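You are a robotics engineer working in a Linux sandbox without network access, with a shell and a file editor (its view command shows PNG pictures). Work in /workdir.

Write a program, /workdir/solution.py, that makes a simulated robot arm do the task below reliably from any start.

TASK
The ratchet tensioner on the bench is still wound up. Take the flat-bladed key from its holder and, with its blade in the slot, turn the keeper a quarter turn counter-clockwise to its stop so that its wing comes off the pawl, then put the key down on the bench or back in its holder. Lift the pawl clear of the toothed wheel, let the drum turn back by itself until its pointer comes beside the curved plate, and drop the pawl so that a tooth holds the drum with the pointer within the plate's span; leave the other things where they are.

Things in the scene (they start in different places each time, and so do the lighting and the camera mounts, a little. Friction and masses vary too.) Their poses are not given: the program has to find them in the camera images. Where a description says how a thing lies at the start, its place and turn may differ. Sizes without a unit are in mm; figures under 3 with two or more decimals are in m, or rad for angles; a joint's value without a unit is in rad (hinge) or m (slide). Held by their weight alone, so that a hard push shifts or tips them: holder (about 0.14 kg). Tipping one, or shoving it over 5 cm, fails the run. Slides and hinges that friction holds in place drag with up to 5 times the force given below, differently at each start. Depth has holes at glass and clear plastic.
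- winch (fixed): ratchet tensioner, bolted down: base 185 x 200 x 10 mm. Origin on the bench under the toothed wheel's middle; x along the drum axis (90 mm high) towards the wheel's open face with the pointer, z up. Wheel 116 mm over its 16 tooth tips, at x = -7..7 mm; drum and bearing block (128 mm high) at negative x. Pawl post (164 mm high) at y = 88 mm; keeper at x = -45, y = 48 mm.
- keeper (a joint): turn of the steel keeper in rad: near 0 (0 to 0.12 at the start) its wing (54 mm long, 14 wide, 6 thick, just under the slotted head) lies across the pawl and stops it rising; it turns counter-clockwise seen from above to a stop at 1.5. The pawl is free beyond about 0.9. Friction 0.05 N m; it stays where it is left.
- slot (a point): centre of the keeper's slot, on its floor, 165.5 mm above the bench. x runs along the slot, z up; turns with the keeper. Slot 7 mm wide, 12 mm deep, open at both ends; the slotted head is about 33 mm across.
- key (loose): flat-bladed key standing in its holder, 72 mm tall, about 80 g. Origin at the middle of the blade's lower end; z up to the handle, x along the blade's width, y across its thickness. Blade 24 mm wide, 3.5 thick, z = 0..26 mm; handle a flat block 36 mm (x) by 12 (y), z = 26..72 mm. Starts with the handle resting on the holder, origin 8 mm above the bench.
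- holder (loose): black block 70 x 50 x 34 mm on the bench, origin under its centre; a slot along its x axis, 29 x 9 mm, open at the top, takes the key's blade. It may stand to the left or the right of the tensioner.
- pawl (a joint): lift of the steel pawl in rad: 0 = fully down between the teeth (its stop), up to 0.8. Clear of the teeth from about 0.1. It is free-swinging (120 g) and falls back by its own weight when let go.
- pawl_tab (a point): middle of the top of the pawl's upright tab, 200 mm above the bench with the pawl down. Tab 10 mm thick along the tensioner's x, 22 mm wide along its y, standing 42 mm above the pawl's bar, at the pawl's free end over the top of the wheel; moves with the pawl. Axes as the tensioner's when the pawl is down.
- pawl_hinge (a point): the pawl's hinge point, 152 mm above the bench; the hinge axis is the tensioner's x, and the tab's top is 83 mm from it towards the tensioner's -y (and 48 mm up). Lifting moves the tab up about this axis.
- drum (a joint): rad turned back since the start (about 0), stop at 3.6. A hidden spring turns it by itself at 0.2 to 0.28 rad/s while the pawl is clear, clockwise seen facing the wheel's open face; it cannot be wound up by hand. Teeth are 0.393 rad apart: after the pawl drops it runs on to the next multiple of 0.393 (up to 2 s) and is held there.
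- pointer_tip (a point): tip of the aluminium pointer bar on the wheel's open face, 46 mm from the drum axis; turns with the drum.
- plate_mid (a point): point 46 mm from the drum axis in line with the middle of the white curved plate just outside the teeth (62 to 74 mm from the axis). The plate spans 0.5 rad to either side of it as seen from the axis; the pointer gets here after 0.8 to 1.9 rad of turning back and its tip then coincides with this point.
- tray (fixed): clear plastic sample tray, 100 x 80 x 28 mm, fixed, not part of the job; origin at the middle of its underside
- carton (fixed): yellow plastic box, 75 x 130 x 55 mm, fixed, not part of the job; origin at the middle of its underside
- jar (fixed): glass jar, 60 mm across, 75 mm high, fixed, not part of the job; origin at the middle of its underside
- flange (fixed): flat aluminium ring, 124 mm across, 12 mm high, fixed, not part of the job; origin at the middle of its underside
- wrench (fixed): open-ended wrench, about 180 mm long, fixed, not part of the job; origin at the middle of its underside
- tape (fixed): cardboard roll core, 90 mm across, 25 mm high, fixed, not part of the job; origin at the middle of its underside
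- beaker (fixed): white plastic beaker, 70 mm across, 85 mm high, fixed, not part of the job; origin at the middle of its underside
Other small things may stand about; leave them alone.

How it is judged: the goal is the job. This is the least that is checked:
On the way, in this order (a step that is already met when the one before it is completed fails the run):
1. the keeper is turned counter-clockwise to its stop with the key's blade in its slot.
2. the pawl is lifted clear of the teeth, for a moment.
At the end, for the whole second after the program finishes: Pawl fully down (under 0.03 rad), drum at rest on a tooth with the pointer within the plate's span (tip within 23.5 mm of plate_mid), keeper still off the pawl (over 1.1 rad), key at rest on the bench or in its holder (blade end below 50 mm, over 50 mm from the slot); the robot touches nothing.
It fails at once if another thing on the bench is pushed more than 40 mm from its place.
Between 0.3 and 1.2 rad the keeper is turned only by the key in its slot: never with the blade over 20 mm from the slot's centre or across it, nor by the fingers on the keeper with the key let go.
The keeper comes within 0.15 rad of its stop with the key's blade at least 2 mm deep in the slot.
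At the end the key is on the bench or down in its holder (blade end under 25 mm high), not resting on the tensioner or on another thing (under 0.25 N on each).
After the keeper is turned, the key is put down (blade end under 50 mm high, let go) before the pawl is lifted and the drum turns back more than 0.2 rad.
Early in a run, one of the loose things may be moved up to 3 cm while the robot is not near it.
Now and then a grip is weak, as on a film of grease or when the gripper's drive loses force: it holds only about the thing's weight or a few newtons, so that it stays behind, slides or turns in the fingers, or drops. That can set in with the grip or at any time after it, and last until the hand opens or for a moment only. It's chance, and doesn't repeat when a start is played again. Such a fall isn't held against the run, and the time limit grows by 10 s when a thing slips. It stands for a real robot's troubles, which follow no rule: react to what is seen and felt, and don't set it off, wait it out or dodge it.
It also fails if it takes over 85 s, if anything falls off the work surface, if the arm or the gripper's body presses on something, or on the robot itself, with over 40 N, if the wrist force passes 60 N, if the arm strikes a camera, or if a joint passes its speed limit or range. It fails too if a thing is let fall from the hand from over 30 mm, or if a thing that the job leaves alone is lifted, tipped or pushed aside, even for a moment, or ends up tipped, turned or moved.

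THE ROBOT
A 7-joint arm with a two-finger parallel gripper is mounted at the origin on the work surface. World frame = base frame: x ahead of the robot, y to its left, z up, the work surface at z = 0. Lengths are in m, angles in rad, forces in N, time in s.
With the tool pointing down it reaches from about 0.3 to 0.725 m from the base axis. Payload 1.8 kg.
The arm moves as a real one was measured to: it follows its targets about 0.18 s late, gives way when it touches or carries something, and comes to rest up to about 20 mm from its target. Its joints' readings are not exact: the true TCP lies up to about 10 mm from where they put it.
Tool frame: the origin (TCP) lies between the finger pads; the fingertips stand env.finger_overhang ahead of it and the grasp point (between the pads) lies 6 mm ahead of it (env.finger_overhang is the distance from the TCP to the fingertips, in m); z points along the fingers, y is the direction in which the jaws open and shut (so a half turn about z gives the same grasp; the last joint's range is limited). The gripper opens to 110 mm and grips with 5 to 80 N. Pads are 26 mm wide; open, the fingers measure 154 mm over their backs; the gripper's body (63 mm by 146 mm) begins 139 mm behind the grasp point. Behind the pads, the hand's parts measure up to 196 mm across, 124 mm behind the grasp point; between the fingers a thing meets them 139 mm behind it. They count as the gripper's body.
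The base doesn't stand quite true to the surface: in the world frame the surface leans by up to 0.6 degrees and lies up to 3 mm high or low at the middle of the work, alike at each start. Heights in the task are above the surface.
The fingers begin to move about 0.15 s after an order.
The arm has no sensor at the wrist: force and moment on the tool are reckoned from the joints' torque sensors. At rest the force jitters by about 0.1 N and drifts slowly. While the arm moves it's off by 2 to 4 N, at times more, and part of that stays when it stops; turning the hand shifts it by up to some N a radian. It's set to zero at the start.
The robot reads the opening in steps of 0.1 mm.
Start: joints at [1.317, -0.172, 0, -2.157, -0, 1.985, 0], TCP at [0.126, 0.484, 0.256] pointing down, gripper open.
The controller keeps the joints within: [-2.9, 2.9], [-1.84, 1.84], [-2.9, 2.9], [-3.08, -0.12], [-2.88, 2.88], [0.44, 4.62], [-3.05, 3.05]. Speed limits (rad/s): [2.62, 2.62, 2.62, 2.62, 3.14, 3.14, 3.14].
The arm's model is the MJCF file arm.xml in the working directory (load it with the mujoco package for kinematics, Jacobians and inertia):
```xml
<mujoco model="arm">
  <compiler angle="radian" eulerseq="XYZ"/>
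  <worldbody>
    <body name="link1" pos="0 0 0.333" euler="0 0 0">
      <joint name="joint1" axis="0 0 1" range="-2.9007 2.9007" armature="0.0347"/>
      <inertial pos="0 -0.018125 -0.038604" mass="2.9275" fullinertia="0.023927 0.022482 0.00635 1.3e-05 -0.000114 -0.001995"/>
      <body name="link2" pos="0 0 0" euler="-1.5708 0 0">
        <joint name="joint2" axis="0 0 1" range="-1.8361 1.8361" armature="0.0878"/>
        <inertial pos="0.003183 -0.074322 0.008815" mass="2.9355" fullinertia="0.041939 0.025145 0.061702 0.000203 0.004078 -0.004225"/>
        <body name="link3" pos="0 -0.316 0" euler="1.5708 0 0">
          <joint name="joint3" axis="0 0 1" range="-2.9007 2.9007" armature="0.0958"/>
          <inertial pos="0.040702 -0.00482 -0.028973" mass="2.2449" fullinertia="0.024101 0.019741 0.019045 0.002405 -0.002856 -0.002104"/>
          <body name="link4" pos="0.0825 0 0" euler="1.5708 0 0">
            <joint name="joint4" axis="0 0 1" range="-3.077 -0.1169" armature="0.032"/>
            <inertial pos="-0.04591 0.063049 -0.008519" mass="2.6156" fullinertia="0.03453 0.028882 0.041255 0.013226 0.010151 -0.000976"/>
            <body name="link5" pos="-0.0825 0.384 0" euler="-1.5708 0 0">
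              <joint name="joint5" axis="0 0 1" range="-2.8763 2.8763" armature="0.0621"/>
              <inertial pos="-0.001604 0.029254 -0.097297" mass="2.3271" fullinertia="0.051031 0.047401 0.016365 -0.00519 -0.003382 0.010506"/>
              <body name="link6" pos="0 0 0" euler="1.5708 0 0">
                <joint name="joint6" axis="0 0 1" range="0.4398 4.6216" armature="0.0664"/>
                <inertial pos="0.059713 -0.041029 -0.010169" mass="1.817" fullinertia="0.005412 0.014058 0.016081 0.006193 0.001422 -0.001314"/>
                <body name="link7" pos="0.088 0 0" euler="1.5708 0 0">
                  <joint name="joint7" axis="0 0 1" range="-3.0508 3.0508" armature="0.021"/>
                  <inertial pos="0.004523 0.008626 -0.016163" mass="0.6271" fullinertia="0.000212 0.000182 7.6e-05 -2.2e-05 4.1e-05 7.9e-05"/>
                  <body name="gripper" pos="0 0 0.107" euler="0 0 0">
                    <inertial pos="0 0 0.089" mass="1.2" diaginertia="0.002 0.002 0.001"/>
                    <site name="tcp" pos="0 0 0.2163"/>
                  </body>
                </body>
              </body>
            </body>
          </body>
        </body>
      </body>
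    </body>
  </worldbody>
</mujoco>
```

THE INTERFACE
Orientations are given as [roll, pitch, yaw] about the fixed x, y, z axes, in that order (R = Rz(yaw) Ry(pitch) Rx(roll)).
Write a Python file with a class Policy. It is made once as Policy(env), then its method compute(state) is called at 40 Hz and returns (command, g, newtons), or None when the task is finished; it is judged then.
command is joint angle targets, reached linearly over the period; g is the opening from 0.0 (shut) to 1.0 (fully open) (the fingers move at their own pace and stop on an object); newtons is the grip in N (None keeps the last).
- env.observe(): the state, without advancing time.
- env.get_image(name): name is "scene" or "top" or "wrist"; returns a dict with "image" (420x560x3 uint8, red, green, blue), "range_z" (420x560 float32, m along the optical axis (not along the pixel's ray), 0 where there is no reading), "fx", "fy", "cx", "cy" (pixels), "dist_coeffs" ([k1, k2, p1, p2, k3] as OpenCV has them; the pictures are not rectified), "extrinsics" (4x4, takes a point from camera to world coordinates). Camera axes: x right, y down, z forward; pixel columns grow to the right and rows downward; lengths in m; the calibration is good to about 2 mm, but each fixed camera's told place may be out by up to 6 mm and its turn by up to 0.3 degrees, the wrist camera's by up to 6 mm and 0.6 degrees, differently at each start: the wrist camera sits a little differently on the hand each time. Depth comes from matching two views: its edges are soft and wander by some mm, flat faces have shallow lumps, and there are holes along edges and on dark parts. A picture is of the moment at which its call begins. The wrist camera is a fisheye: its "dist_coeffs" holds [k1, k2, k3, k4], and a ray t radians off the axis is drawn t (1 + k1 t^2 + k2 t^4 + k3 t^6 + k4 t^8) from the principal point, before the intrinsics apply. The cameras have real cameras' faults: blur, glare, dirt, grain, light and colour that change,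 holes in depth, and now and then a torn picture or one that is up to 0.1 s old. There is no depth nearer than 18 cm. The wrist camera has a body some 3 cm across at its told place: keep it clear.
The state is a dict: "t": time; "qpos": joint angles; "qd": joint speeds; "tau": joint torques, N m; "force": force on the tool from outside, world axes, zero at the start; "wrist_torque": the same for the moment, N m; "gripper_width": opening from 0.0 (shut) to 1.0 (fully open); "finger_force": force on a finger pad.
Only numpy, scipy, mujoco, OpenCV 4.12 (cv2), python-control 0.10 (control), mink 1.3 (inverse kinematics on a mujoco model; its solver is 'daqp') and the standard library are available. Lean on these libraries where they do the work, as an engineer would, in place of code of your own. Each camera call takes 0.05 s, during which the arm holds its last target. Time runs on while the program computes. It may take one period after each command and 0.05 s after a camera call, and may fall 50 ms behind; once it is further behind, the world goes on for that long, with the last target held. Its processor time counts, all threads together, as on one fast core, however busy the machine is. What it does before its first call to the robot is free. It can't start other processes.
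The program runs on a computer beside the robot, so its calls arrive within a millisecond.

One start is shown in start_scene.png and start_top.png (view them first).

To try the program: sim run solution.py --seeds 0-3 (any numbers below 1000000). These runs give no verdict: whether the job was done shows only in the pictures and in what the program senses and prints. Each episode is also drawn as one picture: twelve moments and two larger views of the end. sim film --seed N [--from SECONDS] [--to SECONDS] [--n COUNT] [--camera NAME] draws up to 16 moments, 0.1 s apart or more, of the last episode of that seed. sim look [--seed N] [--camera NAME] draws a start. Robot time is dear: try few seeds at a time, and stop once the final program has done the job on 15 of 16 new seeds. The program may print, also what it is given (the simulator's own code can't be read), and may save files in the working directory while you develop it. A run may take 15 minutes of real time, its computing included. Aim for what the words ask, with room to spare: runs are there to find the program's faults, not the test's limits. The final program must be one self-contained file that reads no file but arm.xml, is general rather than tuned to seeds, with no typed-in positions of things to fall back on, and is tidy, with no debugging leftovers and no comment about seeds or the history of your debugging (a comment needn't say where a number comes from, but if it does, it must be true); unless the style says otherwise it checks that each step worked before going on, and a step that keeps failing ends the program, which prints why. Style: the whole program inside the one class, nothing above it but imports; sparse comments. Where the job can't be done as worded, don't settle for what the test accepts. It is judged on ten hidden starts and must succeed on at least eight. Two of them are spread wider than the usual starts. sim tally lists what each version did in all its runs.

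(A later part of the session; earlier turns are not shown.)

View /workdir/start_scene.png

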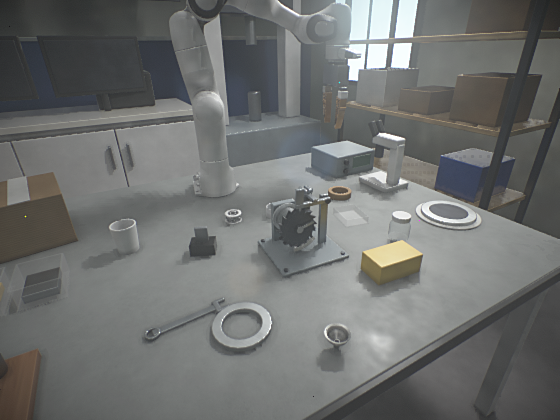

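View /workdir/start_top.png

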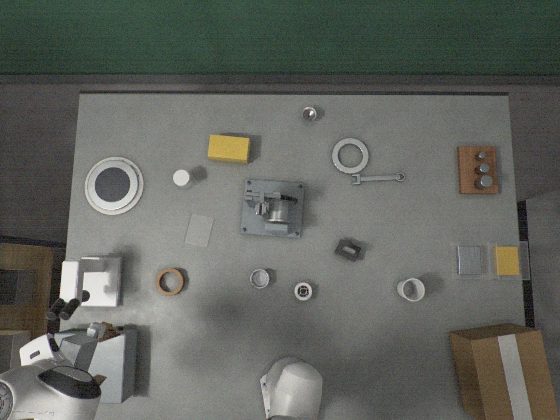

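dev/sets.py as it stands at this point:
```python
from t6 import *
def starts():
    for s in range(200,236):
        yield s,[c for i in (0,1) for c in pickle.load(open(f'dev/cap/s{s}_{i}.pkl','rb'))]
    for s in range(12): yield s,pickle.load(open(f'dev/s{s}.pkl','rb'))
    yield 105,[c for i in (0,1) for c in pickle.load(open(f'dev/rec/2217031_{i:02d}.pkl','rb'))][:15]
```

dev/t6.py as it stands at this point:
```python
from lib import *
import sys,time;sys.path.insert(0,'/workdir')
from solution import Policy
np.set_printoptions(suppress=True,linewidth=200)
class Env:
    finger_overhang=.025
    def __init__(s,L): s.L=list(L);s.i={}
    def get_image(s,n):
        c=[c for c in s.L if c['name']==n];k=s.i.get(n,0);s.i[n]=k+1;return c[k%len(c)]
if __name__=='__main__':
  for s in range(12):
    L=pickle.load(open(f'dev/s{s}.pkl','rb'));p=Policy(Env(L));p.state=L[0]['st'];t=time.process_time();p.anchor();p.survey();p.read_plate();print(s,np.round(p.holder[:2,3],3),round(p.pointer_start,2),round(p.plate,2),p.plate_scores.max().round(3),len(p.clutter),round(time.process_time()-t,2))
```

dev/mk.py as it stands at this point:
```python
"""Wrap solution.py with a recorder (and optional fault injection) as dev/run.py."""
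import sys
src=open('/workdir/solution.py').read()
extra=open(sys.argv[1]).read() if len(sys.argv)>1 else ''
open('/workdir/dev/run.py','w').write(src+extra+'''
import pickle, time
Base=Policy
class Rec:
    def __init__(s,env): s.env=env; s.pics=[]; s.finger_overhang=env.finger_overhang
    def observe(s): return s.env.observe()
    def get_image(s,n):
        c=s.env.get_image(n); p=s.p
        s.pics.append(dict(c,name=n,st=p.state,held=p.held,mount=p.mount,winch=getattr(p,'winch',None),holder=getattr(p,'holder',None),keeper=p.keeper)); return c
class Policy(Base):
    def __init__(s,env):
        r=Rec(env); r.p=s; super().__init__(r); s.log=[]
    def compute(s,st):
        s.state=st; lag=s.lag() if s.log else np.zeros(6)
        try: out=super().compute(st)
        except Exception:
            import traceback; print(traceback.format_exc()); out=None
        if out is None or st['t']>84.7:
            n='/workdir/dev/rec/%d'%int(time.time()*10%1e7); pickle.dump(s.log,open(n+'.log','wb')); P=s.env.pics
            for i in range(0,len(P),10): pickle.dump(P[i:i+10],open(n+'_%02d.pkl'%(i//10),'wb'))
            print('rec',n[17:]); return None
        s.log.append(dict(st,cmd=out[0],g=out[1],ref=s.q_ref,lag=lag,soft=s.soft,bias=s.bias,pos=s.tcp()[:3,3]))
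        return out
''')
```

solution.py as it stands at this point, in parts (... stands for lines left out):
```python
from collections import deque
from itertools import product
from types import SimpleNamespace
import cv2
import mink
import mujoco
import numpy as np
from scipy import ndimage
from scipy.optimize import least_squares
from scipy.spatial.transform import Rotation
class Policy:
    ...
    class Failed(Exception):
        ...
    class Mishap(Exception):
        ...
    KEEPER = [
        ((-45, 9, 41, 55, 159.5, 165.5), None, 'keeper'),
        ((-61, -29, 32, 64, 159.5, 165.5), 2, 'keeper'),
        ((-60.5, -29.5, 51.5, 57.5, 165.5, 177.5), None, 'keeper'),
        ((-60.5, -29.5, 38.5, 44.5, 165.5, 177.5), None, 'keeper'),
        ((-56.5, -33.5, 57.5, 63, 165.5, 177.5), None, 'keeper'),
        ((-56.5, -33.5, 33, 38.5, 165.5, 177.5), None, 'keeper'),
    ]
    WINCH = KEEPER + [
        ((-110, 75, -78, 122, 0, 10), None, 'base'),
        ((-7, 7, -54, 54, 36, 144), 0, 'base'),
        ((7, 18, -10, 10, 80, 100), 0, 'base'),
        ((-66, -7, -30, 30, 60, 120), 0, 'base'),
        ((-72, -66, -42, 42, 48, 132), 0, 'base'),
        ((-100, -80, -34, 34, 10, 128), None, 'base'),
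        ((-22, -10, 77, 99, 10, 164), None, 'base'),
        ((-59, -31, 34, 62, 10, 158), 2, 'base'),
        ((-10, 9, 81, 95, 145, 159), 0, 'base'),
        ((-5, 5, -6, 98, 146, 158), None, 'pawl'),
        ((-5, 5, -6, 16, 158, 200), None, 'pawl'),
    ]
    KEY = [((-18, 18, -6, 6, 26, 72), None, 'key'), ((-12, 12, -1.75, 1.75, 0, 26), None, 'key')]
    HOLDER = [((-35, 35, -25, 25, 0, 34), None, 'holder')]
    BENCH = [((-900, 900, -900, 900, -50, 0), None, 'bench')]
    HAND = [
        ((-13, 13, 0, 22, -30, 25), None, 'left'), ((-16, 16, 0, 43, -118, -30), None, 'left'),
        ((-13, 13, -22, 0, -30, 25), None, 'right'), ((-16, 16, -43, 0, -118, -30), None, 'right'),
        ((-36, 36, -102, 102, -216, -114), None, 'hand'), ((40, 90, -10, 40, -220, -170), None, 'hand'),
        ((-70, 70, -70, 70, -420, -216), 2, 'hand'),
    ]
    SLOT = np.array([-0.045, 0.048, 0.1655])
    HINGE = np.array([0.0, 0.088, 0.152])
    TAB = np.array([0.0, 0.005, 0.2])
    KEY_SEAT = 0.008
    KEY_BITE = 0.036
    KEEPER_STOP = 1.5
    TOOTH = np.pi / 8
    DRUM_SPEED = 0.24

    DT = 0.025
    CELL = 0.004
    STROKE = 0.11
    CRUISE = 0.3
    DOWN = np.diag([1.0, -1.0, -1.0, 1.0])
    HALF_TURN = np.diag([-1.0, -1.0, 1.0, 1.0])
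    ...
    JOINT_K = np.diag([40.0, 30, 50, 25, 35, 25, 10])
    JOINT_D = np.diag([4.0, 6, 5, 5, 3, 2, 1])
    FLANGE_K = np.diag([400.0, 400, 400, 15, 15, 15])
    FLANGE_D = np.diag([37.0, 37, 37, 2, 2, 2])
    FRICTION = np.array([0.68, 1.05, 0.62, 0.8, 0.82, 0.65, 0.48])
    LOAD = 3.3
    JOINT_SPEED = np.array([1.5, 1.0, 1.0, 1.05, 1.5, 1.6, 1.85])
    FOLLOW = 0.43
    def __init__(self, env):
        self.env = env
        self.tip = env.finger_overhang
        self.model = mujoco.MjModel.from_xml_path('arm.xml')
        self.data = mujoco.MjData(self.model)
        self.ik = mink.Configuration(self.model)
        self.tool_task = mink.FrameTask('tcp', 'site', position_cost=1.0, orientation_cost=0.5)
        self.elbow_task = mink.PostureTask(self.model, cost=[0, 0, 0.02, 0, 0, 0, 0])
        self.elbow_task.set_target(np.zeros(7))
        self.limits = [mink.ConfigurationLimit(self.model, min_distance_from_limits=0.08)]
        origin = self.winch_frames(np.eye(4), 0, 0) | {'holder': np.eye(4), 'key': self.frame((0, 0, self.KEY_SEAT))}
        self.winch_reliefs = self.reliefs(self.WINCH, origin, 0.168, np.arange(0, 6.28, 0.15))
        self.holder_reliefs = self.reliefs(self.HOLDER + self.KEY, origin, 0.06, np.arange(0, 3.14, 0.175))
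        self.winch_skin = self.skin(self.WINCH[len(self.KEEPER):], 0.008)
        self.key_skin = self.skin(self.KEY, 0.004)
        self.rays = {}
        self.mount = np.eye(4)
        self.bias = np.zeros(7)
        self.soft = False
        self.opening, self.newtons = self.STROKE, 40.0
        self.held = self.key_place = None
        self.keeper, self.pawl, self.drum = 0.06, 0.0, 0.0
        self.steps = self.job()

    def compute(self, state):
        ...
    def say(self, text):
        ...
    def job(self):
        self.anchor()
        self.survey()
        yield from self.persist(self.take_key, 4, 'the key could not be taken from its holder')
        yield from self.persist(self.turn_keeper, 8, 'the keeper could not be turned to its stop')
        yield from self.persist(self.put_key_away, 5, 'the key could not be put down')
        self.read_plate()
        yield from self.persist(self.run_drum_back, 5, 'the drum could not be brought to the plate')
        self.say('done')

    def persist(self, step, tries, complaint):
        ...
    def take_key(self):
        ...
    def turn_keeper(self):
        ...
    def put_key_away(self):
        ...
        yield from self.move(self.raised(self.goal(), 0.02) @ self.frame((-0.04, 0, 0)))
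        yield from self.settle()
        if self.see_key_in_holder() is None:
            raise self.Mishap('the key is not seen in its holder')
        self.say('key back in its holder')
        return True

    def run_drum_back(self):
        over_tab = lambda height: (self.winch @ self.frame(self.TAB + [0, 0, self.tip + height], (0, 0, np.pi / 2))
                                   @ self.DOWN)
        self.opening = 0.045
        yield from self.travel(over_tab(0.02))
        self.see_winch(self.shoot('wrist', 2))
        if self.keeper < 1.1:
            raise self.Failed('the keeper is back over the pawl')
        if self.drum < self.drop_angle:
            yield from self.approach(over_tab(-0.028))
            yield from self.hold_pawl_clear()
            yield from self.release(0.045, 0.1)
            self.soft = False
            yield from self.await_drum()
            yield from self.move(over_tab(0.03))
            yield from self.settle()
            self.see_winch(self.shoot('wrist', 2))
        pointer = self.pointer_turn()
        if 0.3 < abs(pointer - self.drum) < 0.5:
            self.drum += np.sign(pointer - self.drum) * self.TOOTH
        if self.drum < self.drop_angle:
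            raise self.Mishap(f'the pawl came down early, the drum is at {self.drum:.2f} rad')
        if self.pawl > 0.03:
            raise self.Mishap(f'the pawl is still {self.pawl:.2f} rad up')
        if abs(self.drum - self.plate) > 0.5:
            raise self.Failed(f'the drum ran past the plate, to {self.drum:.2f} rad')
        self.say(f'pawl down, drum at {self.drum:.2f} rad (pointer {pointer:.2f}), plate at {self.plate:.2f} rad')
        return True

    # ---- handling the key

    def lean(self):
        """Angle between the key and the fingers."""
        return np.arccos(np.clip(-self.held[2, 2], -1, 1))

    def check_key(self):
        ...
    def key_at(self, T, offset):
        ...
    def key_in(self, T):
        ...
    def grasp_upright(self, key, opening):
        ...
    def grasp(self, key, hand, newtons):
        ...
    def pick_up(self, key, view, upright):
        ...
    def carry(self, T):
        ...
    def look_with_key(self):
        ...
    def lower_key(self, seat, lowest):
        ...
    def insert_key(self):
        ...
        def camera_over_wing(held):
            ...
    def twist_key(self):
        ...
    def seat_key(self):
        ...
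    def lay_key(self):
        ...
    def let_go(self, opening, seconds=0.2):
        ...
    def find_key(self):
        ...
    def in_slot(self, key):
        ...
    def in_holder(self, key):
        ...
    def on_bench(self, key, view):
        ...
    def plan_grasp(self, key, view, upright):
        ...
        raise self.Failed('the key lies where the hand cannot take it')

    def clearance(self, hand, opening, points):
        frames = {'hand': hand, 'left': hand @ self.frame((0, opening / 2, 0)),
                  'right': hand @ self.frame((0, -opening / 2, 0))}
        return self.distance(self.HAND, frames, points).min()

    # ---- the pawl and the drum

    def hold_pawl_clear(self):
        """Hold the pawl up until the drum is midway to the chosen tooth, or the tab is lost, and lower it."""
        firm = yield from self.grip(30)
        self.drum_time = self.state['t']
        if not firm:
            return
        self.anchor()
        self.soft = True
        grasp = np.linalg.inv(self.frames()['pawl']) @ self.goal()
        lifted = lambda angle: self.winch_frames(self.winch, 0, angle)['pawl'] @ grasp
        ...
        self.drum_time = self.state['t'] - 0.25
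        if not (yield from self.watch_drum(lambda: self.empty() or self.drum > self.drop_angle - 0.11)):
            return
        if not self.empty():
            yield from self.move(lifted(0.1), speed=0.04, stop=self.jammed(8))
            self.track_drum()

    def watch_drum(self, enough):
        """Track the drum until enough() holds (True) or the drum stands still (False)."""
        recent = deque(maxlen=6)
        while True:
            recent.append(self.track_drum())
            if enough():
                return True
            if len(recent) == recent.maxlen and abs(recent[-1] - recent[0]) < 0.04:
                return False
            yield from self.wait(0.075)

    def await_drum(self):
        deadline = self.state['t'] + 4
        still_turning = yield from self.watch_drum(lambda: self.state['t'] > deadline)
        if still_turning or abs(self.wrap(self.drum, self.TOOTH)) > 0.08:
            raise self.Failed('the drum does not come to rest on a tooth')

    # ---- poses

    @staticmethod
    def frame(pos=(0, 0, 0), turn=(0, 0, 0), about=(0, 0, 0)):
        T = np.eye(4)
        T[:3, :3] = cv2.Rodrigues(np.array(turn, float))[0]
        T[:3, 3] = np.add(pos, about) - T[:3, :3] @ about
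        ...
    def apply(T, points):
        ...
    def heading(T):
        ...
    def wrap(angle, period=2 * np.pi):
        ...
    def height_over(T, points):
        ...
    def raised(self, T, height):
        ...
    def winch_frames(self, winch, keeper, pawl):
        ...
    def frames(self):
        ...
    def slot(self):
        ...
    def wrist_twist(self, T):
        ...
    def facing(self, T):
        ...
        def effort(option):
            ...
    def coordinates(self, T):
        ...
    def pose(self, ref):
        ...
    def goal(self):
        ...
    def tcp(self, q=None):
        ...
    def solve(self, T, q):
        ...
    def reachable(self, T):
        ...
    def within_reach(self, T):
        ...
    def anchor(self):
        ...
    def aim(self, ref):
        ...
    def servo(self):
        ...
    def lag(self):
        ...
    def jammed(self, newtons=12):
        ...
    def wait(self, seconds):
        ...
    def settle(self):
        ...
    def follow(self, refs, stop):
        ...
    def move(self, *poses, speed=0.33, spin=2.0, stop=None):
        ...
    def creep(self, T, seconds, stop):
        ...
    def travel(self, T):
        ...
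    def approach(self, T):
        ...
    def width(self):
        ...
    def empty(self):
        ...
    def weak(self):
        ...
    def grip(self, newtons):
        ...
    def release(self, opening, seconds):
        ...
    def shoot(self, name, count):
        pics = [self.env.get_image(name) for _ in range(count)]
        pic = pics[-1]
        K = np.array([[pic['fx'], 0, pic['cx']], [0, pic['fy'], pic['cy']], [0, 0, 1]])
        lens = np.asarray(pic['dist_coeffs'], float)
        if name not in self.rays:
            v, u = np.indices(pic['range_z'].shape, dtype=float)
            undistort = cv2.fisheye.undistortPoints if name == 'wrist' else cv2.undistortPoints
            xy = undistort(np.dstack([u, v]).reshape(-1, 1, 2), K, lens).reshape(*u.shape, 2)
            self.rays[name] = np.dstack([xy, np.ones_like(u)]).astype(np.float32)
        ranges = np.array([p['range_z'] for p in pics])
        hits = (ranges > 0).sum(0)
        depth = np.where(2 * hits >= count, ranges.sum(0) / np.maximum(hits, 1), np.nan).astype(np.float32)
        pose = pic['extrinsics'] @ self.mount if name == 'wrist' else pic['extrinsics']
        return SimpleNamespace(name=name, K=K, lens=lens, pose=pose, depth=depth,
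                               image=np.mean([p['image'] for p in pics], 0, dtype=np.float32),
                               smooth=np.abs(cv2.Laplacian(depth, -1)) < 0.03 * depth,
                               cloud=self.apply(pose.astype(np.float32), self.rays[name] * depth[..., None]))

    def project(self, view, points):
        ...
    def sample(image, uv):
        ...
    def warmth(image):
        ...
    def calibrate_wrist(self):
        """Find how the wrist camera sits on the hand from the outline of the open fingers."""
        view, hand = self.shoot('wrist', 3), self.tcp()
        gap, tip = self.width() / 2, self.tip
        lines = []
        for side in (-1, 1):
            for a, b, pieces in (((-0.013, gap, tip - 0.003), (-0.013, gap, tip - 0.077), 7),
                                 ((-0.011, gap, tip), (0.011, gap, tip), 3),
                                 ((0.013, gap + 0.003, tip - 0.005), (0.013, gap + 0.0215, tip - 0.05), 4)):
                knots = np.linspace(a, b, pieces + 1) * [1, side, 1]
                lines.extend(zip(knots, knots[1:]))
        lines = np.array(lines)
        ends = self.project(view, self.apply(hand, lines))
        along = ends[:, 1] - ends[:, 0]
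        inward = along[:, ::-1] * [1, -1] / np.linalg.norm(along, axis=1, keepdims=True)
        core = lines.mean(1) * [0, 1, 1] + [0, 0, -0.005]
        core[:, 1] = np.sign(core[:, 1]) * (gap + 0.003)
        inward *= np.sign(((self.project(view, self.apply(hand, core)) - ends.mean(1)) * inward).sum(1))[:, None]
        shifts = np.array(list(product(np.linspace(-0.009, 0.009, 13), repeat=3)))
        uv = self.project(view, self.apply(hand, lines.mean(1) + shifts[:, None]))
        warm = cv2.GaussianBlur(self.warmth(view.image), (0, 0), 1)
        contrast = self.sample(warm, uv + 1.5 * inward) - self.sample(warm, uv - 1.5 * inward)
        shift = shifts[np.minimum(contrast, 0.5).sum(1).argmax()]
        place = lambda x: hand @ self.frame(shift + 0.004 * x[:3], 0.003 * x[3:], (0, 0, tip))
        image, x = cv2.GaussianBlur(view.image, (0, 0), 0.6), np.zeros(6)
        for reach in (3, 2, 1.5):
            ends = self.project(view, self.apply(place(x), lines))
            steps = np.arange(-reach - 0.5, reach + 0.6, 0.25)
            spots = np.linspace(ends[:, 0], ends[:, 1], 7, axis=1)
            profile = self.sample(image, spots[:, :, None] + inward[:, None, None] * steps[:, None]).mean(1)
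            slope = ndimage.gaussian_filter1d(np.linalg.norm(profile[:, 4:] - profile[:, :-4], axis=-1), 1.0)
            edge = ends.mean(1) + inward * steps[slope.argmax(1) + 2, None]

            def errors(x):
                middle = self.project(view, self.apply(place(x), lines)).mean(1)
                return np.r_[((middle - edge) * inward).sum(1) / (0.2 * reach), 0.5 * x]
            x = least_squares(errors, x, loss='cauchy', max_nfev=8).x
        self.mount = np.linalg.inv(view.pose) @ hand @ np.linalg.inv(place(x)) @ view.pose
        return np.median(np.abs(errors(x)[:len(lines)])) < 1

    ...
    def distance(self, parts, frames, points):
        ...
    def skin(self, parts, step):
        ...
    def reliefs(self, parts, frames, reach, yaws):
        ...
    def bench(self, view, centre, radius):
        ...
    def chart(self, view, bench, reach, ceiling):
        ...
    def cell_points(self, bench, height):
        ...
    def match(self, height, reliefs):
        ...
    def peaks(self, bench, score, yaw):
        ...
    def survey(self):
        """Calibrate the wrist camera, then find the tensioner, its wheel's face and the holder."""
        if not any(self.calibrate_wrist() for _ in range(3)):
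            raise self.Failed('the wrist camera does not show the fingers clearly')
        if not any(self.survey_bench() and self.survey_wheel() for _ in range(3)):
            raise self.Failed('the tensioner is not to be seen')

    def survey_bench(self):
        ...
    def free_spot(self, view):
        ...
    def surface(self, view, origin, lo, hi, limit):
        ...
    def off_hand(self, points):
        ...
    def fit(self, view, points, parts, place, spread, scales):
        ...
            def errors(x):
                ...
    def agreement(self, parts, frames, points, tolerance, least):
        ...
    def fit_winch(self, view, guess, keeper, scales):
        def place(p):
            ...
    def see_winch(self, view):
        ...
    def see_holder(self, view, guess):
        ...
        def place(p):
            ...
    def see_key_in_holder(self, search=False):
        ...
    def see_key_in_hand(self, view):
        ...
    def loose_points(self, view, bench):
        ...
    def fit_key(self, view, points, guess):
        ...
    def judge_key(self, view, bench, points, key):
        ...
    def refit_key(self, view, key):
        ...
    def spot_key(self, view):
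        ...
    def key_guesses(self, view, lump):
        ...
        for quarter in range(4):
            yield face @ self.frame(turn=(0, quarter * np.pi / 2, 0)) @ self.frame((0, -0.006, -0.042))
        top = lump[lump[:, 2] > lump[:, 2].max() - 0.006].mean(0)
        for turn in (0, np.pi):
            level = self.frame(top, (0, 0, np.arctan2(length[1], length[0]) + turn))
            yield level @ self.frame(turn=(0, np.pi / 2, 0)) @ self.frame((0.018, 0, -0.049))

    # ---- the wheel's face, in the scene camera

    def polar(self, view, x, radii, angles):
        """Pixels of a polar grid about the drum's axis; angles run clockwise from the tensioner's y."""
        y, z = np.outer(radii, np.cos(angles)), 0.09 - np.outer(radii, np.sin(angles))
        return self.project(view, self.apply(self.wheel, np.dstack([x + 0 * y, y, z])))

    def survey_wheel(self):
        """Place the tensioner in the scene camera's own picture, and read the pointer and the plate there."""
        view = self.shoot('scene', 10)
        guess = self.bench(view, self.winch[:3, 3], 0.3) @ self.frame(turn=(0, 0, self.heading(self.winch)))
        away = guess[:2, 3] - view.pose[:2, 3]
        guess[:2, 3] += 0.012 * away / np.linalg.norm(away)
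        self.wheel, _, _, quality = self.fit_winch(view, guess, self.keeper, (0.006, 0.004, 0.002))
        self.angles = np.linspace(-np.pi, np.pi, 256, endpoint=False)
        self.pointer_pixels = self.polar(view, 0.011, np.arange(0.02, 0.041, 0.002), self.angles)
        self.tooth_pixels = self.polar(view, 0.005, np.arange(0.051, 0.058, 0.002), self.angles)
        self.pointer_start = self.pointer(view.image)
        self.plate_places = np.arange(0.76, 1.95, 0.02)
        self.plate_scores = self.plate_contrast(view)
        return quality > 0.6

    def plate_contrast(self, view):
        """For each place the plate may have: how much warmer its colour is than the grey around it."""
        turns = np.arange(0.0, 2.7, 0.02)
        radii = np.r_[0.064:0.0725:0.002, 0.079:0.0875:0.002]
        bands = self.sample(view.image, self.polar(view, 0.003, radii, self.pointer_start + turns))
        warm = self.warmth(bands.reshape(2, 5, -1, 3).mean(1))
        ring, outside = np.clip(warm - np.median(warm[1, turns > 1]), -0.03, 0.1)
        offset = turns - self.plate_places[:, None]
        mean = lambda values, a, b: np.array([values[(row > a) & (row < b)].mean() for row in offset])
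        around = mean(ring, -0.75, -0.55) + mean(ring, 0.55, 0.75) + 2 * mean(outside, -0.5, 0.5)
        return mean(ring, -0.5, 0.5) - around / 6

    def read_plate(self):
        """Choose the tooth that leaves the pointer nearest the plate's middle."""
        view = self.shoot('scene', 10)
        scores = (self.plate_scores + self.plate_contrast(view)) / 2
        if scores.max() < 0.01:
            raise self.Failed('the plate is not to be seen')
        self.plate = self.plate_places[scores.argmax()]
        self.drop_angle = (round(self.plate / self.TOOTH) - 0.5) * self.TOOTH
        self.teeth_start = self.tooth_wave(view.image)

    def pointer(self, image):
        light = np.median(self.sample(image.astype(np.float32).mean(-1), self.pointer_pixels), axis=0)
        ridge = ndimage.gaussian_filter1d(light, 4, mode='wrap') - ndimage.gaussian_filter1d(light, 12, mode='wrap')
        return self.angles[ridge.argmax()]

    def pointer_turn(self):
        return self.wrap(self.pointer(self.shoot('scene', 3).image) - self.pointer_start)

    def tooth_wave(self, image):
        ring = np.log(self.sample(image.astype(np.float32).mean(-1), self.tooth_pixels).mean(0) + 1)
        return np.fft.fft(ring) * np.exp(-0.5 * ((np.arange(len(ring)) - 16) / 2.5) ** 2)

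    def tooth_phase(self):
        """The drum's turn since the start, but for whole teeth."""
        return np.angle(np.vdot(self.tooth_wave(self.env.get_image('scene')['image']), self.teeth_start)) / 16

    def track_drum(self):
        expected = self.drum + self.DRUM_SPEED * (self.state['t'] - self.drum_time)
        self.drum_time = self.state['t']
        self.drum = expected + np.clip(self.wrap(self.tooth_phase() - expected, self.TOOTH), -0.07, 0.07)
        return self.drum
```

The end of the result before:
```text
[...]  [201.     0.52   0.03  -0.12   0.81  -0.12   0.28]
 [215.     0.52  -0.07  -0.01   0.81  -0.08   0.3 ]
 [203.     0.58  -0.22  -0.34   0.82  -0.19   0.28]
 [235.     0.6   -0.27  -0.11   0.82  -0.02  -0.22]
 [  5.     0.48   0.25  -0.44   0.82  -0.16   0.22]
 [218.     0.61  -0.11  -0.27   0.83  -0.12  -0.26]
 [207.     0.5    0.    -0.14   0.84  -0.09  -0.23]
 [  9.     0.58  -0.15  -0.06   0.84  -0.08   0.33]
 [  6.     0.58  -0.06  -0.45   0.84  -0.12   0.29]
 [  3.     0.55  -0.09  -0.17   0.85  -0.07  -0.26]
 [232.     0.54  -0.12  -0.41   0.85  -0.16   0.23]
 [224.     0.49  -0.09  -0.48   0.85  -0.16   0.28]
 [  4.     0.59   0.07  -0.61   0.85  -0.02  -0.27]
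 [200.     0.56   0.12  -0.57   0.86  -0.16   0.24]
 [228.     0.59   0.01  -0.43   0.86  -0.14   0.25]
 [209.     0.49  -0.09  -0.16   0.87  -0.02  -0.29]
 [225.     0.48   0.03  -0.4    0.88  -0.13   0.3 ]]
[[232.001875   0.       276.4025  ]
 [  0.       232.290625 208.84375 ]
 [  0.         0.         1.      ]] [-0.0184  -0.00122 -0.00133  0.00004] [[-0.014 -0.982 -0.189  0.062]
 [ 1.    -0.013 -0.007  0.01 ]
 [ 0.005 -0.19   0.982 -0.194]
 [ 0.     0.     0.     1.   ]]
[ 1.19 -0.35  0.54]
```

```bash
cd /workdir && cat > dev/t20.py <<'E'
from sets import *
import copy
base=None;keep=[]
for s,L in starts():
    if base is None: base=Policy(Env(L))
    p=copy.copy(base);p.env=Env(L);p.rays={};p.mount=np.eye(4);p.state=L[0]['st'];p.anchor();p.survey()
    view=p.shoot('scene',10)
    guess = p.bench(view, p.winch[:3, 3], 0.3) @ p.frame(turn=(0, 0, p.heading(p.winch)))
    away = guess[:2, 3] - view.pose[:2, 3]; guess[:2, 3] += 0.012 * away / np.linalg.norm(away)
    o=[];best=None
    for back in (0.012,0,-0.012,-.024):
        W,k,pw,q=p.fit_winch(view,guess@p.frame((back,0,0)),p.keeper,(0.006,0.004,0.002))
        U=p.surface(view,W,(-0.12, -0.075, 0.03), (0.035, 0.12, 0.225), 2500);F=p.winch_frames(W,k,pw)
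        b=view.pose[:3,3]-U;C=U+.006*b/np.linalg.norm(b,axis=1,keepdims=True)
        d=p.distance(p.WINCH,F,U);c=p.distance(p.WINCH,F,C)
        q2=np.mean((abs(d)<.004)&(c>d))
        o.append('%5.1f %.2f %.2f'%(p.apply(np.linalg.inv(p.wheel),W[:3,3])[0]*1e3,q,q2))
        if best is None or q2>best[0]: best=q2,W
    print(s,' | '.join(o)); view.cloud=view.depth=view.smooth=None;keep.append((s,view,best[1]))
pickle.dump(keep,open('dev/views.pkl','wb'))
E
python dev/t20.py
```

```text
200  -0.2 0.83 0.74 |   0.0 0.83 0.74 |  -0.2 0.82 0.74 |  -7.4 0.71 0.39
201   0.2 0.87 0.78 |   0.0 0.87 0.78 |  -0.5 0.87 0.78 |  -6.1 0.73 0.57
202  -0.0 0.88 0.81 |   0.0 0.88 0.80 |   0.1 0.88 0.81 |   0.6 0.83 0.81
203   1.3 0.82 0.75 |  -0.0 0.81 0.76 |  -4.1 0.63 0.48 | -23.4 0.41 0.09
204  -0.0 0.87 0.79 |   0.0 0.87 0.78 |  -0.1 0.87 0.78 |  -1.9 0.76 0.77
205  -0.0 0.87 0.80 |   0.0 0.87 0.80 |  -0.0 0.87 0.80 |  -0.4 0.86 0.80
206   0.1 0.88 0.81 |   0.0 0.88 0.81 |   0.0 0.88 0.81 |  -3.4 0.80 0.67
207  -0.1 0.84 0.76 |   0.0 0.85 0.76 |  -0.4 0.84 0.76 |  -4.6 0.73 0.55
208   0.2 0.89 0.80 |   0.0 0.88 0.80 |  -0.4 0.88 0.80 |  -0.7 0.85 0.79
209   0.1 0.83 0.75 |   0.0 0.83 0.76 |  -0.0 0.83 0.76 |  -4.8 0.69 0.53
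210   0.0 0.87 0.79 |   0.0 0.87 0.79 |  -0.1 0.87 0.80 |  -1.4 0.82 0.79
211   0.1 0.87 0.79 |  -0.0 0.87 0.79 |  -0.2 0.86 0.79 |  -0.3 0.78 0.78
212   0.0 0.89 0.80 |  -0.0 0.89 0.81 |   0.1 0.89 0.80 |  -1.2 0.87 0.79
213  -0.1 0.90 0.83 |  -0.0 0.90 0.83 |  -0.2 0.89 0.82 |   0.5 0.81 0.81
214   0.0 0.88 0.81 |   0.0 0.88 0.81 |  -0.8 0.81 0.80 |  -1.6 0.80 0.79
215  -0.1 0.86 0.77 |   0.0 0.86 0.77 |  -2.6 0.81 0.72 |  -2.2 0.78 0.72
216   0.1 0.84 0.77 |   0.0 0.84 0.77 |  -0.2 0.84 0.77 |  -0.3 0.73 0.77
217  10.9 0.71 0.35 |   0.0 0.90 0.83 |   0.0 0.90 0.83 |  -0.1 0.89 0.83
218  -0.2 0.84 0.77 |   0.0 0.84 0.77 |   0.1 0.84 0.77 |  -4.8 0.69 0.51
219   0.1 0.88 0.81 |  -0.0 0.88 0.81 |  -0.2 0.88 0.81 |  -0.8 0.85 0.80
220   0.1 0.94 0.86 |   0.0 0.94 0.86 |  -0.1 0.94 0.86 |  -1.3 0.94 0.85
221   0.0 0.84 0.77 |   0.0 0.84 0.77 |   0.0 0.84 0.77 |  -1.2 0.79 0.76
222  -0.1 0.87 0.77 |   0.0 0.87 0.77 |  -1.1 0.80 0.77 |   0.3 0.83 0.75
223   0.0 0.83 0.74 |   0.0 0.83 0.74 |  -2.0 0.75 0.74 |  -1.5 0.77 0.75
224  -0.0 0.86 0.78 |   0.0 0.86 0.77 |  -0.3 0.86 0.78 |  -5.8 0.73 0.49
225  -0.1 0.84 0.77 |   0.0 0.84 0.77 |   0.0 0.84 0.77 |  -0.8 0.70 0.76
226   0.0 0.89 0.81 |   0.0 0.89 0.81 |  -0.1 0.89 0.80 |   0.2 0.83 0.80
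227   0.1 0.85 0.76 |   0.0 0.85 0.76 |  -0.4 0.84 0.75 |  -0.6 0.77 0.76
228  -0.0 0.84 0.75 |   0.0 0.83 0.74 |  -4.4 0.78 0.59 |  -5.0 0.76 0.51
229   0.1 0.85 0.75 |  -0.0 0.85 0.75 |  -1.0 0.80 0.74 | -14.9 0.59 0.32
230  14.3 0.67 0.27 |   0.0 0.87 0.79 |  -0.0 0.87 0.79 |  -0.3 0.88 0.78
231  15.6 0.70 0.23 |   0.0 0.90 0.82 |   0.0 0.90 0.82 |   0.1 0.90 0.82
232  -0.1 0.83 0.75 |   0.0 0.83 0.75 |  -4.0 0.74 0.63 |  -0.8 0.68 0.75
233   0.1 0.88 0.81 |   0.0 0.88 0.81 |  -0.5 0.86 0.81 |  -1.5 0.78 0.80
234   0.1 0.85 0.76 |   0.0 0.84 0.76 |  -0.2 0.84 0.76 |  -1.8 0.77 0.75
235   0.0 0.87 0.81 |   0.0 0.87 0.81 |  -0.0 0.87 0.81 |  -0.3 0.75 0.81
0   0.2 0.87 0.78 |   0.0 0.87 0.78 |  -0.1 0.86 0.78 |  -0.8 0.86 0.76
1  14.4 0.70 0.33 |  -0.0 0.88 0.80 |  -0.0 0.88 0.80 |  -0.2 0.88 0.80
2  12.9 0.71 0.28 |  -0.1 0.88 0.83 |   0.0 0.89 0.83 |  -0.2 0.88 0.83
3  -0.1 0.89 0.81 |  -0.0 0.89 0.81 |  -0.2 0.89 0.81 |  -0.8 0.80 0.80
4   0.1 0.86 0.79 |   0.2 0.86 0.79 |   0.2 0.86 0.79 |  -5.3 0.76 0.51
5  -0.0 0.84 0.76 |   0.1 0.85 0.76 |   0.1 0.84 0.76 |  -2.5 0.74 0.66
6   0.1 0.87 0.79 |   0.0 0.87 0.79 |  -0.9 0.86 0.79 |  -1.6 0.74 0.79
7  -0.2 0.90 0.82 |  -0.1 0.89 0.82 |  -0.0 0.89 0.81 |  -0.2 0.80 0.82
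8   0.1 0.84 0.76 |   0.1 0.85 0.76 |   0.0 0.85 0.76 |  -1.2 0.79 0.75
9  -0.2 0.87 0.79 |  -0.1 0.87 0.79 |  -0.1 0.87 0.79 |  -1.1 0.83 0.79
10  -0.1 0.87 0.82 |   0.0 0.87 0.81 |  -0.2 0.87 0.82 |   2.3 0.72 0.76
11  -0.1 0.83 0.76 |  -0.1 0.83 0.75 |  -0.2 0.83 0.75 |  -2.5 0.71 0.72
105   0.2 0.68 0.24 |   0.0 0.67 0.24 | -14.7 0.88 0.81 | -14.7 0.88 0.81
```

```bash
cd /workdir && cat > dev/t21.py <<'E'
from t6 import *
from scipy import ndimage
V=pickle.load(open('dev/views.pkl','rb'));p=Policy(Env([]));A=np.linspace(-np.pi,np.pi,256,endpoint=False)
def run(x,radii,f,sig=4):
    o=[]
    for s,v,W in V:
        if s==220: continue
        p.wheel=W;L=p.sample(v.image.mean(-1),p.polar(v,x,radii,A))
        light=f(L)
        r=ndimage.gaussian_filter1d(light,sig,mode='wrap')-ndimage.gaussian_filter1d(light,3*sig,mode='wrap');o.append(A[r.argmax()])
    o=np.array(o);return f'{np.median(o):.3f} sd {o.std():.3f} min {o.min():.2f} max {o.max():.2f}'
def sat(L,k):
    d=np.median(L);m=np.median(L,0);return np.minimum(m-d,k*(m.max()-d))
for x in (.008,.009,.011,.013):
  for radii in (np.arange(.02,.041,.002),np.arange(.028,.043,.002)):
    print(x,radii[0],'|',run(x,radii,lambda L:np.median(L,0)),'|',run(x,radii,lambda L:np.median(np.log(L),0)),'|',run(x,radii,lambda L:sat(L,.4),5),'|',run(x,radii,lambda L:sat(L,.25),6))
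E
python dev/t21.py
```

```text
0.008 0.02 | -0.172 sd 0.061 min -0.29 max 0.00 | -0.172 sd 0.059 min -0.29 max -0.02 | -0.172 sd 0.046 min -0.27 max -0.07 | -0.160 sd 0.126 min -0.27 max 0.66
0.008 0.028 | -0.196 sd 0.047 min -0.29 max -0.10 | -0.196 sd 0.045 min -0.29 max -0.10 | -0.196 sd 0.038 min -0.27 max -0.10 | -0.196 sd 0.113 min -0.93 max -0.10
0.009 0.02 | -0.209 sd 0.056 min -0.34 max -0.10 | -0.209 sd 0.056 min -0.32 max -0.10 | -0.209 sd 0.045 min -0.29 max -0.10 | -0.196 sd 0.045 min -0.29 max -0.10
0.009 0.028 | -0.221 sd 0.046 min -0.32 max -0.12 | -0.221 sd 0.044 min -0.32 max -0.12 | -0.209 sd 0.039 min -0.29 max -0.12 | -0.221 sd 0.113 min -0.96 max -0.12
0.011 0.02 | -0.270 sd 0.058 min -0.39 max -0.17 | -0.270 sd 0.058 min -0.39 max -0.17 | -0.245 sd 0.050 min -0.37 max -0.17 | -0.258 sd 0.049 min -0.39 max -0.17
0.011 0.028 | -0.270 sd 0.050 min -0.37 max -0.20 | -0.270 sd 0.049 min -0.37 max -0.20 | -0.258 sd 0.044 min -0.34 max -0.20 | -0.270 sd 0.112 min -0.98 max -0.20
0.013 0.02 | -0.319 sd 0.067 min -0.49 max -0.22 | -0.319 sd 0.065 min -0.49 max -0.22 | -0.319 sd 0.064 min -0.54 max -0.22 | -0.319 sd 0.063 min -0.56 max -0.22
0.013 0.028 | -0.307 sd 0.058 min -0.47 max -0.22 | -0.319 sd 0.056 min -0.44 max -0.22 | -0.295 sd 0.054 min -0.44 max -0.22 | -0.307 sd 0.259 min -1.03 max 1.30
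```

```bash
cd /workdir && python - <<'E'
s=open('solution.py').read()
def r(a,b):
    global s
    assert s.count(a)==1,a
    s=s.replace(a,b)
r("""    DRUM_SPEED = 0.24
""","""    DRUM_SPEED = 0.27
    ROUND = np.linspace(-np.pi, np.pi, 256, endpoint=False)
    PLATE_PLACES = np.arange(0.76, 1.95, 0.02)
""")
r("""        self.read_plate()
        yield from self.persist(self.run_drum_back""","""        yield from self.persist(self.read_plate, 2, 'the plate is not to be seen')
        yield from self.persist(self.run_drum_back""")
a=s.index("    def run_drum_back(self):");b=s.index("    # ---- handling the key")
s=s[:a]+'''    def read_plate(self):
        """Choose the tooth that leaves the pointer nearest the plate's middle."""
        if self.watching:
            view = self.shoot('scene', 10)
            scores = (self.plate_scores + self.plate_contrast(view)) / 2
            self.teeth_start = self.tooth_wave(view.image)
            self.watching = scores.max() > 0.035
        if not self.watching:
            view = yield from self.look_at_wheel()
            self.pointer_start = self.pointer(view)
            scores = self.plate_contrast(view)
        self.plate = self.PLATE_PLACES[scores.argmax()]
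        self.drop_angle = (round(self.plate / self.TOOTH) - 0.5) * self.TOOTH
        return scores.max() > 0.01

    def run_drum_back(self):
        if self.drum < self.drop_angle:
            self.opening = 0.045
            yield from self.travel(self.over_tab(0.02))
            self.see_winch(self.shoot('wrist', 2))
            if self.keeper < 1.1:
                raise self.Failed('the keeper is back over the pawl')
            yield from self.approach(self.over_tab(-0.028))
            yield from self.hold_pawl_clear()
            yield from self.release(0.045, 0.1)
            self.soft = False
            if self.watching:
                yield from self.await_drum()
        yield from self.travel(self.over_tab(0.03))
        self.see_winch(self.shoot('wrist', 2))
        pointer = yield from self.read_drum()
        if self.drum < self.drop_angle:
            raise self.Mishap(f'the drum is only at {self.drum:.2f} rad')
        if self.pawl > 0.03:
            raise self.Mishap(f'the pawl is still {self.pawl:.2f} rad up')
        if abs(self.drum - self.plate) > 0.5:
            raise self.Failed(f'the drum ran past the plate, to {self.drum:.2f} rad')
        self.say(f'pawl down, drum at {self.drum:.2f} rad (pointer {pointer:.2f}), plate at {self.plate:.2f} rad')
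        return True

'''+s[b:]
r('''    # ---- the pawl and the drum

''','''    # ---- the pawl and the drum

    def over_tab(self, height):
        return self.winch @ self.frame(self.TAB + [0, 0, self.tip + height], (0, 0, np.pi / 2)) @ self.DOWN

''')
a=s.index("    def watch_drum(self, enough):");b=s.index("    # ---- poses")
s=s[:a]+'''    def track_drum(self):
        """Reckon the drum's turn by the clock, and correct that by the teeth if the scene camera shows them."""
        self.drum += self.DRUM_SPEED * (self.state['t'] - self.drum_time)
        self.drum_time = self.state['t']
        if self.watching:
            self.drum += np.clip(self.wrap(self.tooth_phase() - self.drum, self.TOOTH), -0.07, 0.07)
        return self.drum

    def watch_drum(self, enough):
        """Track the drum until enough() holds (True) or the drum stands still (False)."""
        recent = deque(maxlen=6)
        while True:
            recent.append(self.track_drum())
            if enough():
                return True
            if len(recent) == recent.maxlen and abs(recent[-1] - recent[0]) < 0.04:
                return False
            yield from self.wait(0.075)

    def await_drum(self):
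        deadline = self.state['t'] + 3
        still_turning = yield from self.watch_drum(lambda: self.state['t'] > deadline)
        self.watching = not still_turning and abs(self.wrap(self.drum, self.TOOTH)) < 0.08

    def read_drum(self):
        """Tell from the pointer which tooth holds the drum, from close by if the scene camera leaves doubt."""
        if self.watching:
            turn = self.pointer(self.shoot('scene', 3)) - self.pointer_start
            self.watching = abs(turn - self.drum) < 0.19
        if not self.watching:
            turn = self.pointer((yield from self.look_at_wheel())) - self.pointer_start
        self.drum = round(turn / self.TOOTH) * self.TOOTH
        return turn

    def look_at_wheel(self):
        """Take the wrist camera to the reachable place that faces the wheel best, and give its view."""
        axis, options = self.apply(self.winch, np.array([0, 0, 0.09])), []
        for side, yaw in product(np.arange(-1.2, 1.21, 0.2), np.arange(0, 6.28, 0.35)):
            hand = self.winch @ self.frame(turn=(0, 0, side)) @ self.frame((0.23, 0, 0.14), (0, 0, yaw)) @ self.DOWN
            hand = self.within_reach(hand)
            x, y, z = self.apply(np.linalg.inv(hand @ self.camera), axis)
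            if abs(x) < z and -0.6 * z < y < 0:
                options.append((self.squareness(hand @ self.camera) - 0.02 * abs(self.wrist_twist(hand)), hand))
        obstacles = np.r_[self.clutter, self.apply(self.winch, self.winch_skin)]
        self.opening = 0.045
        for _, hand in sorted(options, key=lambda option: -option[0]):
            if self.clearance(hand, self.opening, obstacles) > 0.025 and self.reachable(hand):
                yield from self.travel(hand)
                view = self.shoot('wrist', 4)
                if not self.place_wheel(view, self.winch):
                    raise self.Mishap('the wrist camera does not show the wheel clearly')
                return view
        raise self.Failed('there is no place from which to see the face of the wheel')

'''+s[b:]
r("""        self.mount = np.linalg.inv(view.pose) @ hand @ np.linalg.inv(place(x)) @ view.pose
""","""        self.camera = np.linalg.inv(place(x)) @ view.pose
        self.mount = np.linalg.inv(pic_pose) @ hand @ self.camera
""")
s=s.replace("np.linalg.inv(pic_pose)","self.mount @ np.linalg.inv(view.pose)")
r("""        self.rays = {}
""","""        self.rays, self.wheel = {}, {}
""")
a=s.index("    # ---- the wheel's face, in the scene camera")
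s=s[:a]+'''    # ---- the wheel's face

    def squareness(self, camera):
        """Cosine of the angle at which a camera sees the wheel's face."""
        line = self.apply(np.linalg.inv(self.winch), camera[:3, 3]) - [0, 0, 0.09]
        return line[0] / np.linalg.norm(line)

    def place_wheel(self, view, guess):
        """Place the tensioner in a camera's own picture; several starts keep the wheel's two faces apart."""
        fits = [self.fit_winch(view, guess @ self.frame((-back, 0, 0)), self.keeper, (0.006, 0.004, 0.002))
                for back in (0, 0.008, 0.016)]
        self.wheel[view.name], _, _, quality = max(fits, key=lambda fit: fit[3])
        return quality > 0.6

    def polar(self, view, x, radii, angles):
        """Pixels of a polar grid about the drum's axis; angles run clockwise from the tensioner's y."""
        y, z = np.outer(radii, np.cos(angles)), 0.09 - np.outer(radii, np.sin(angles))
        return self.project(view, self.apply(self.wheel[view.name], np.dstack([x + 0 * y, y, z])))

    def survey_wheel(self):
        """Read the pointer and the plate in the scene camera; tells whether that shows them well."""
        view = self.shoot('scene', 10)
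        guess = self.bench(view, self.winch[:3, 3], 0.3) @ self.frame(turn=(0, 0, self.heading(self.winch)))
        away = guess[:2, 3] - view.pose[:2, 3]
        guess[:2, 3] += 0.012 * away / np.linalg.norm(away)
        if self.squareness(view.pose) < 0.42 or not self.place_wheel(view, guess):
            return False
        self.tooth_pixels = self.polar(view, 0.005, np.arange(0.051, 0.058, 0.002), self.ROUND)
        self.pointer_start = self.pointer(view)
        self.plate_scores = self.plate_contrast(view)
        return True

    def plate_contrast(self, view):
        """For each place the plate may have: how much warmer its colour is than the grey around it."""
        turns = np.arange(0.0, 2.7, 0.02)
        radii = np.r_[0.064:0.0725:0.002, 0.079:0.0875:0.002]
        bands = self.sample(view.image, self.polar(view, 0.003, radii, self.pointer_start + turns))
        warm = self.warmth(bands.reshape(2, 5, -1, 3).mean(1))
        ring, outside = np.clip(warm - np.median(warm[1, turns > 1]), -0.03, 0.1)
        offset = turns - self.PLATE_PLACES[:, None]
        mean = lambda values, a, b: np.array([values[(row > a) & (row < b)].mean() for row in offset])
        around = mean(ring, -0.75, -0.55) + mean(ring, 0.55, 0.75) + 2 * mean(outside, -0.5, 0.5)
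        return mean(ring, -0.5, 0.5) - around / 6

    def pointer(self, view):
        pixels = self.polar(view, 0.009, np.arange(0.024, 0.043, 0.002), self.ROUND)
        light = np.median(self.sample(view.image.mean(-1), pixels), axis=0)
        ridge = ndimage.gaussian_filter1d(light, 4, mode='wrap') - ndimage.gaussian_filter1d(light, 12, mode='wrap')
        return self.ROUND[ridge.argmax()]

    def tooth_wave(self, image):
        ring = np.log(self.sample(image.astype(np.float32).mean(-1), self.tooth_pixels).mean(0) + 1)
        return np.fft.fft(ring) * np.exp(-0.5 * ((np.arange(len(ring)) - 16) / 2.5) ** 2)

    def tooth_phase(self):
        """The drum's turn since the start, but for whole teeth."""
        return np.angle(np.vdot(self.tooth_wave(self.env.get_image('scene')['image']), self.teeth_start)) / 16
'''
r("""        if not any(self.survey_bench() and self.survey_wheel() for _ in range(3)):
            raise self.Failed('the tensioner is not to be seen')
""","""        if not any(self.survey_bench() for _ in range(3)):
            raise self.Failed('the tensioner is not to be seen')
        self.watching = self.survey_wheel()
""")
open('solution.py','w').write(s)
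E
grep -n "self.mount" solution.py
cat > dev/look.py <<'E'

class Policy(Policy):
    def job(s):
        s.anchor(); s.survey(); s.say(f'watching {s.watching}')
        s.opening=.045
        yield from s.travel(s.over_tab(.05)); s.see_winch(s.shoot('wrist',2))
        s.watching=False
        r=yield from s.read_plate()
        s.say(f'{r} ptr {s.pointer_start:.2f} plate {s.plate:.2f} sq {s.squareness(s.tcp()@s.camera):.2f}')
E
python dev/mk.py dev/look.py; sim run dev/run.py --seeds 220,212,203,226
```

```text
98:        self.mount = np.eye(4)
803:        pose = pic['extrinsics'] @ self.mount if name == 'wrist' else pic['extrinsics']
861:        self.mount = self.mount @ np.linalg.inv(view.pose) @ hand @ self.camera
seed 220: ran (11.77 s, 1.54 s of it while the program computed)
  peaks (forces smoothed over 0.04 s; joint_speed as a share of its limit): {'wrist_N': 2.32, 'joint_speed': 0.6}
  printed:
      0.0 s  watching False
      9.6 s  True ptr -0.29 plate 0.96 sq 0.61
    rec 2223388
seed 212: ran (10.33 s, 1.56 s of it while the program computed)
  peaks (forces smoothed over 0.04 s; joint_speed as a share of its limit): {'wrist_N': 2.27, 'joint_speed': 0.61}
  printed:
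      0.0 s  watching False
      8.3 s  True ptr -0.22 plate 1.08 sq 0.69
    rec 2223400
seed 203: ran (10.5 s, 1.65 s of it while the program computed)
  peaks (forces smoothed over 0.04 s; joint_speed as a share of its limit): {'wrist_N': 2.31, 'joint_speed': 0.6}
  printed:
      0.0 s  watching True
      8.6 s  True ptr -0.17 plate 0.76 sq 0.64
    rec 2223401
seed 226: ran (11.2 s, 1.95 s of it while the program computed)
  peaks (forces smoothed over 0.04 s; joint_speed as a share of its limit): {'wrist_N': 2.21, 'joint_speed': 0.61}
  printed:
      0.0 s  watching True
      9.3 s  True ptr -0.22 plate 0.88 sq 0.34
    rec 2223386
seed 203 drawn, picture: /workdir/pics/film_76_203.png
seed 212 drawn, picture: /workdir/pics/film_76_212.png
seed 220 drawn, picture: /workdir/pics/film_76_220.png
seed 226 drawn, picture: /workdir/pics/film_76_226.png
4 run
```

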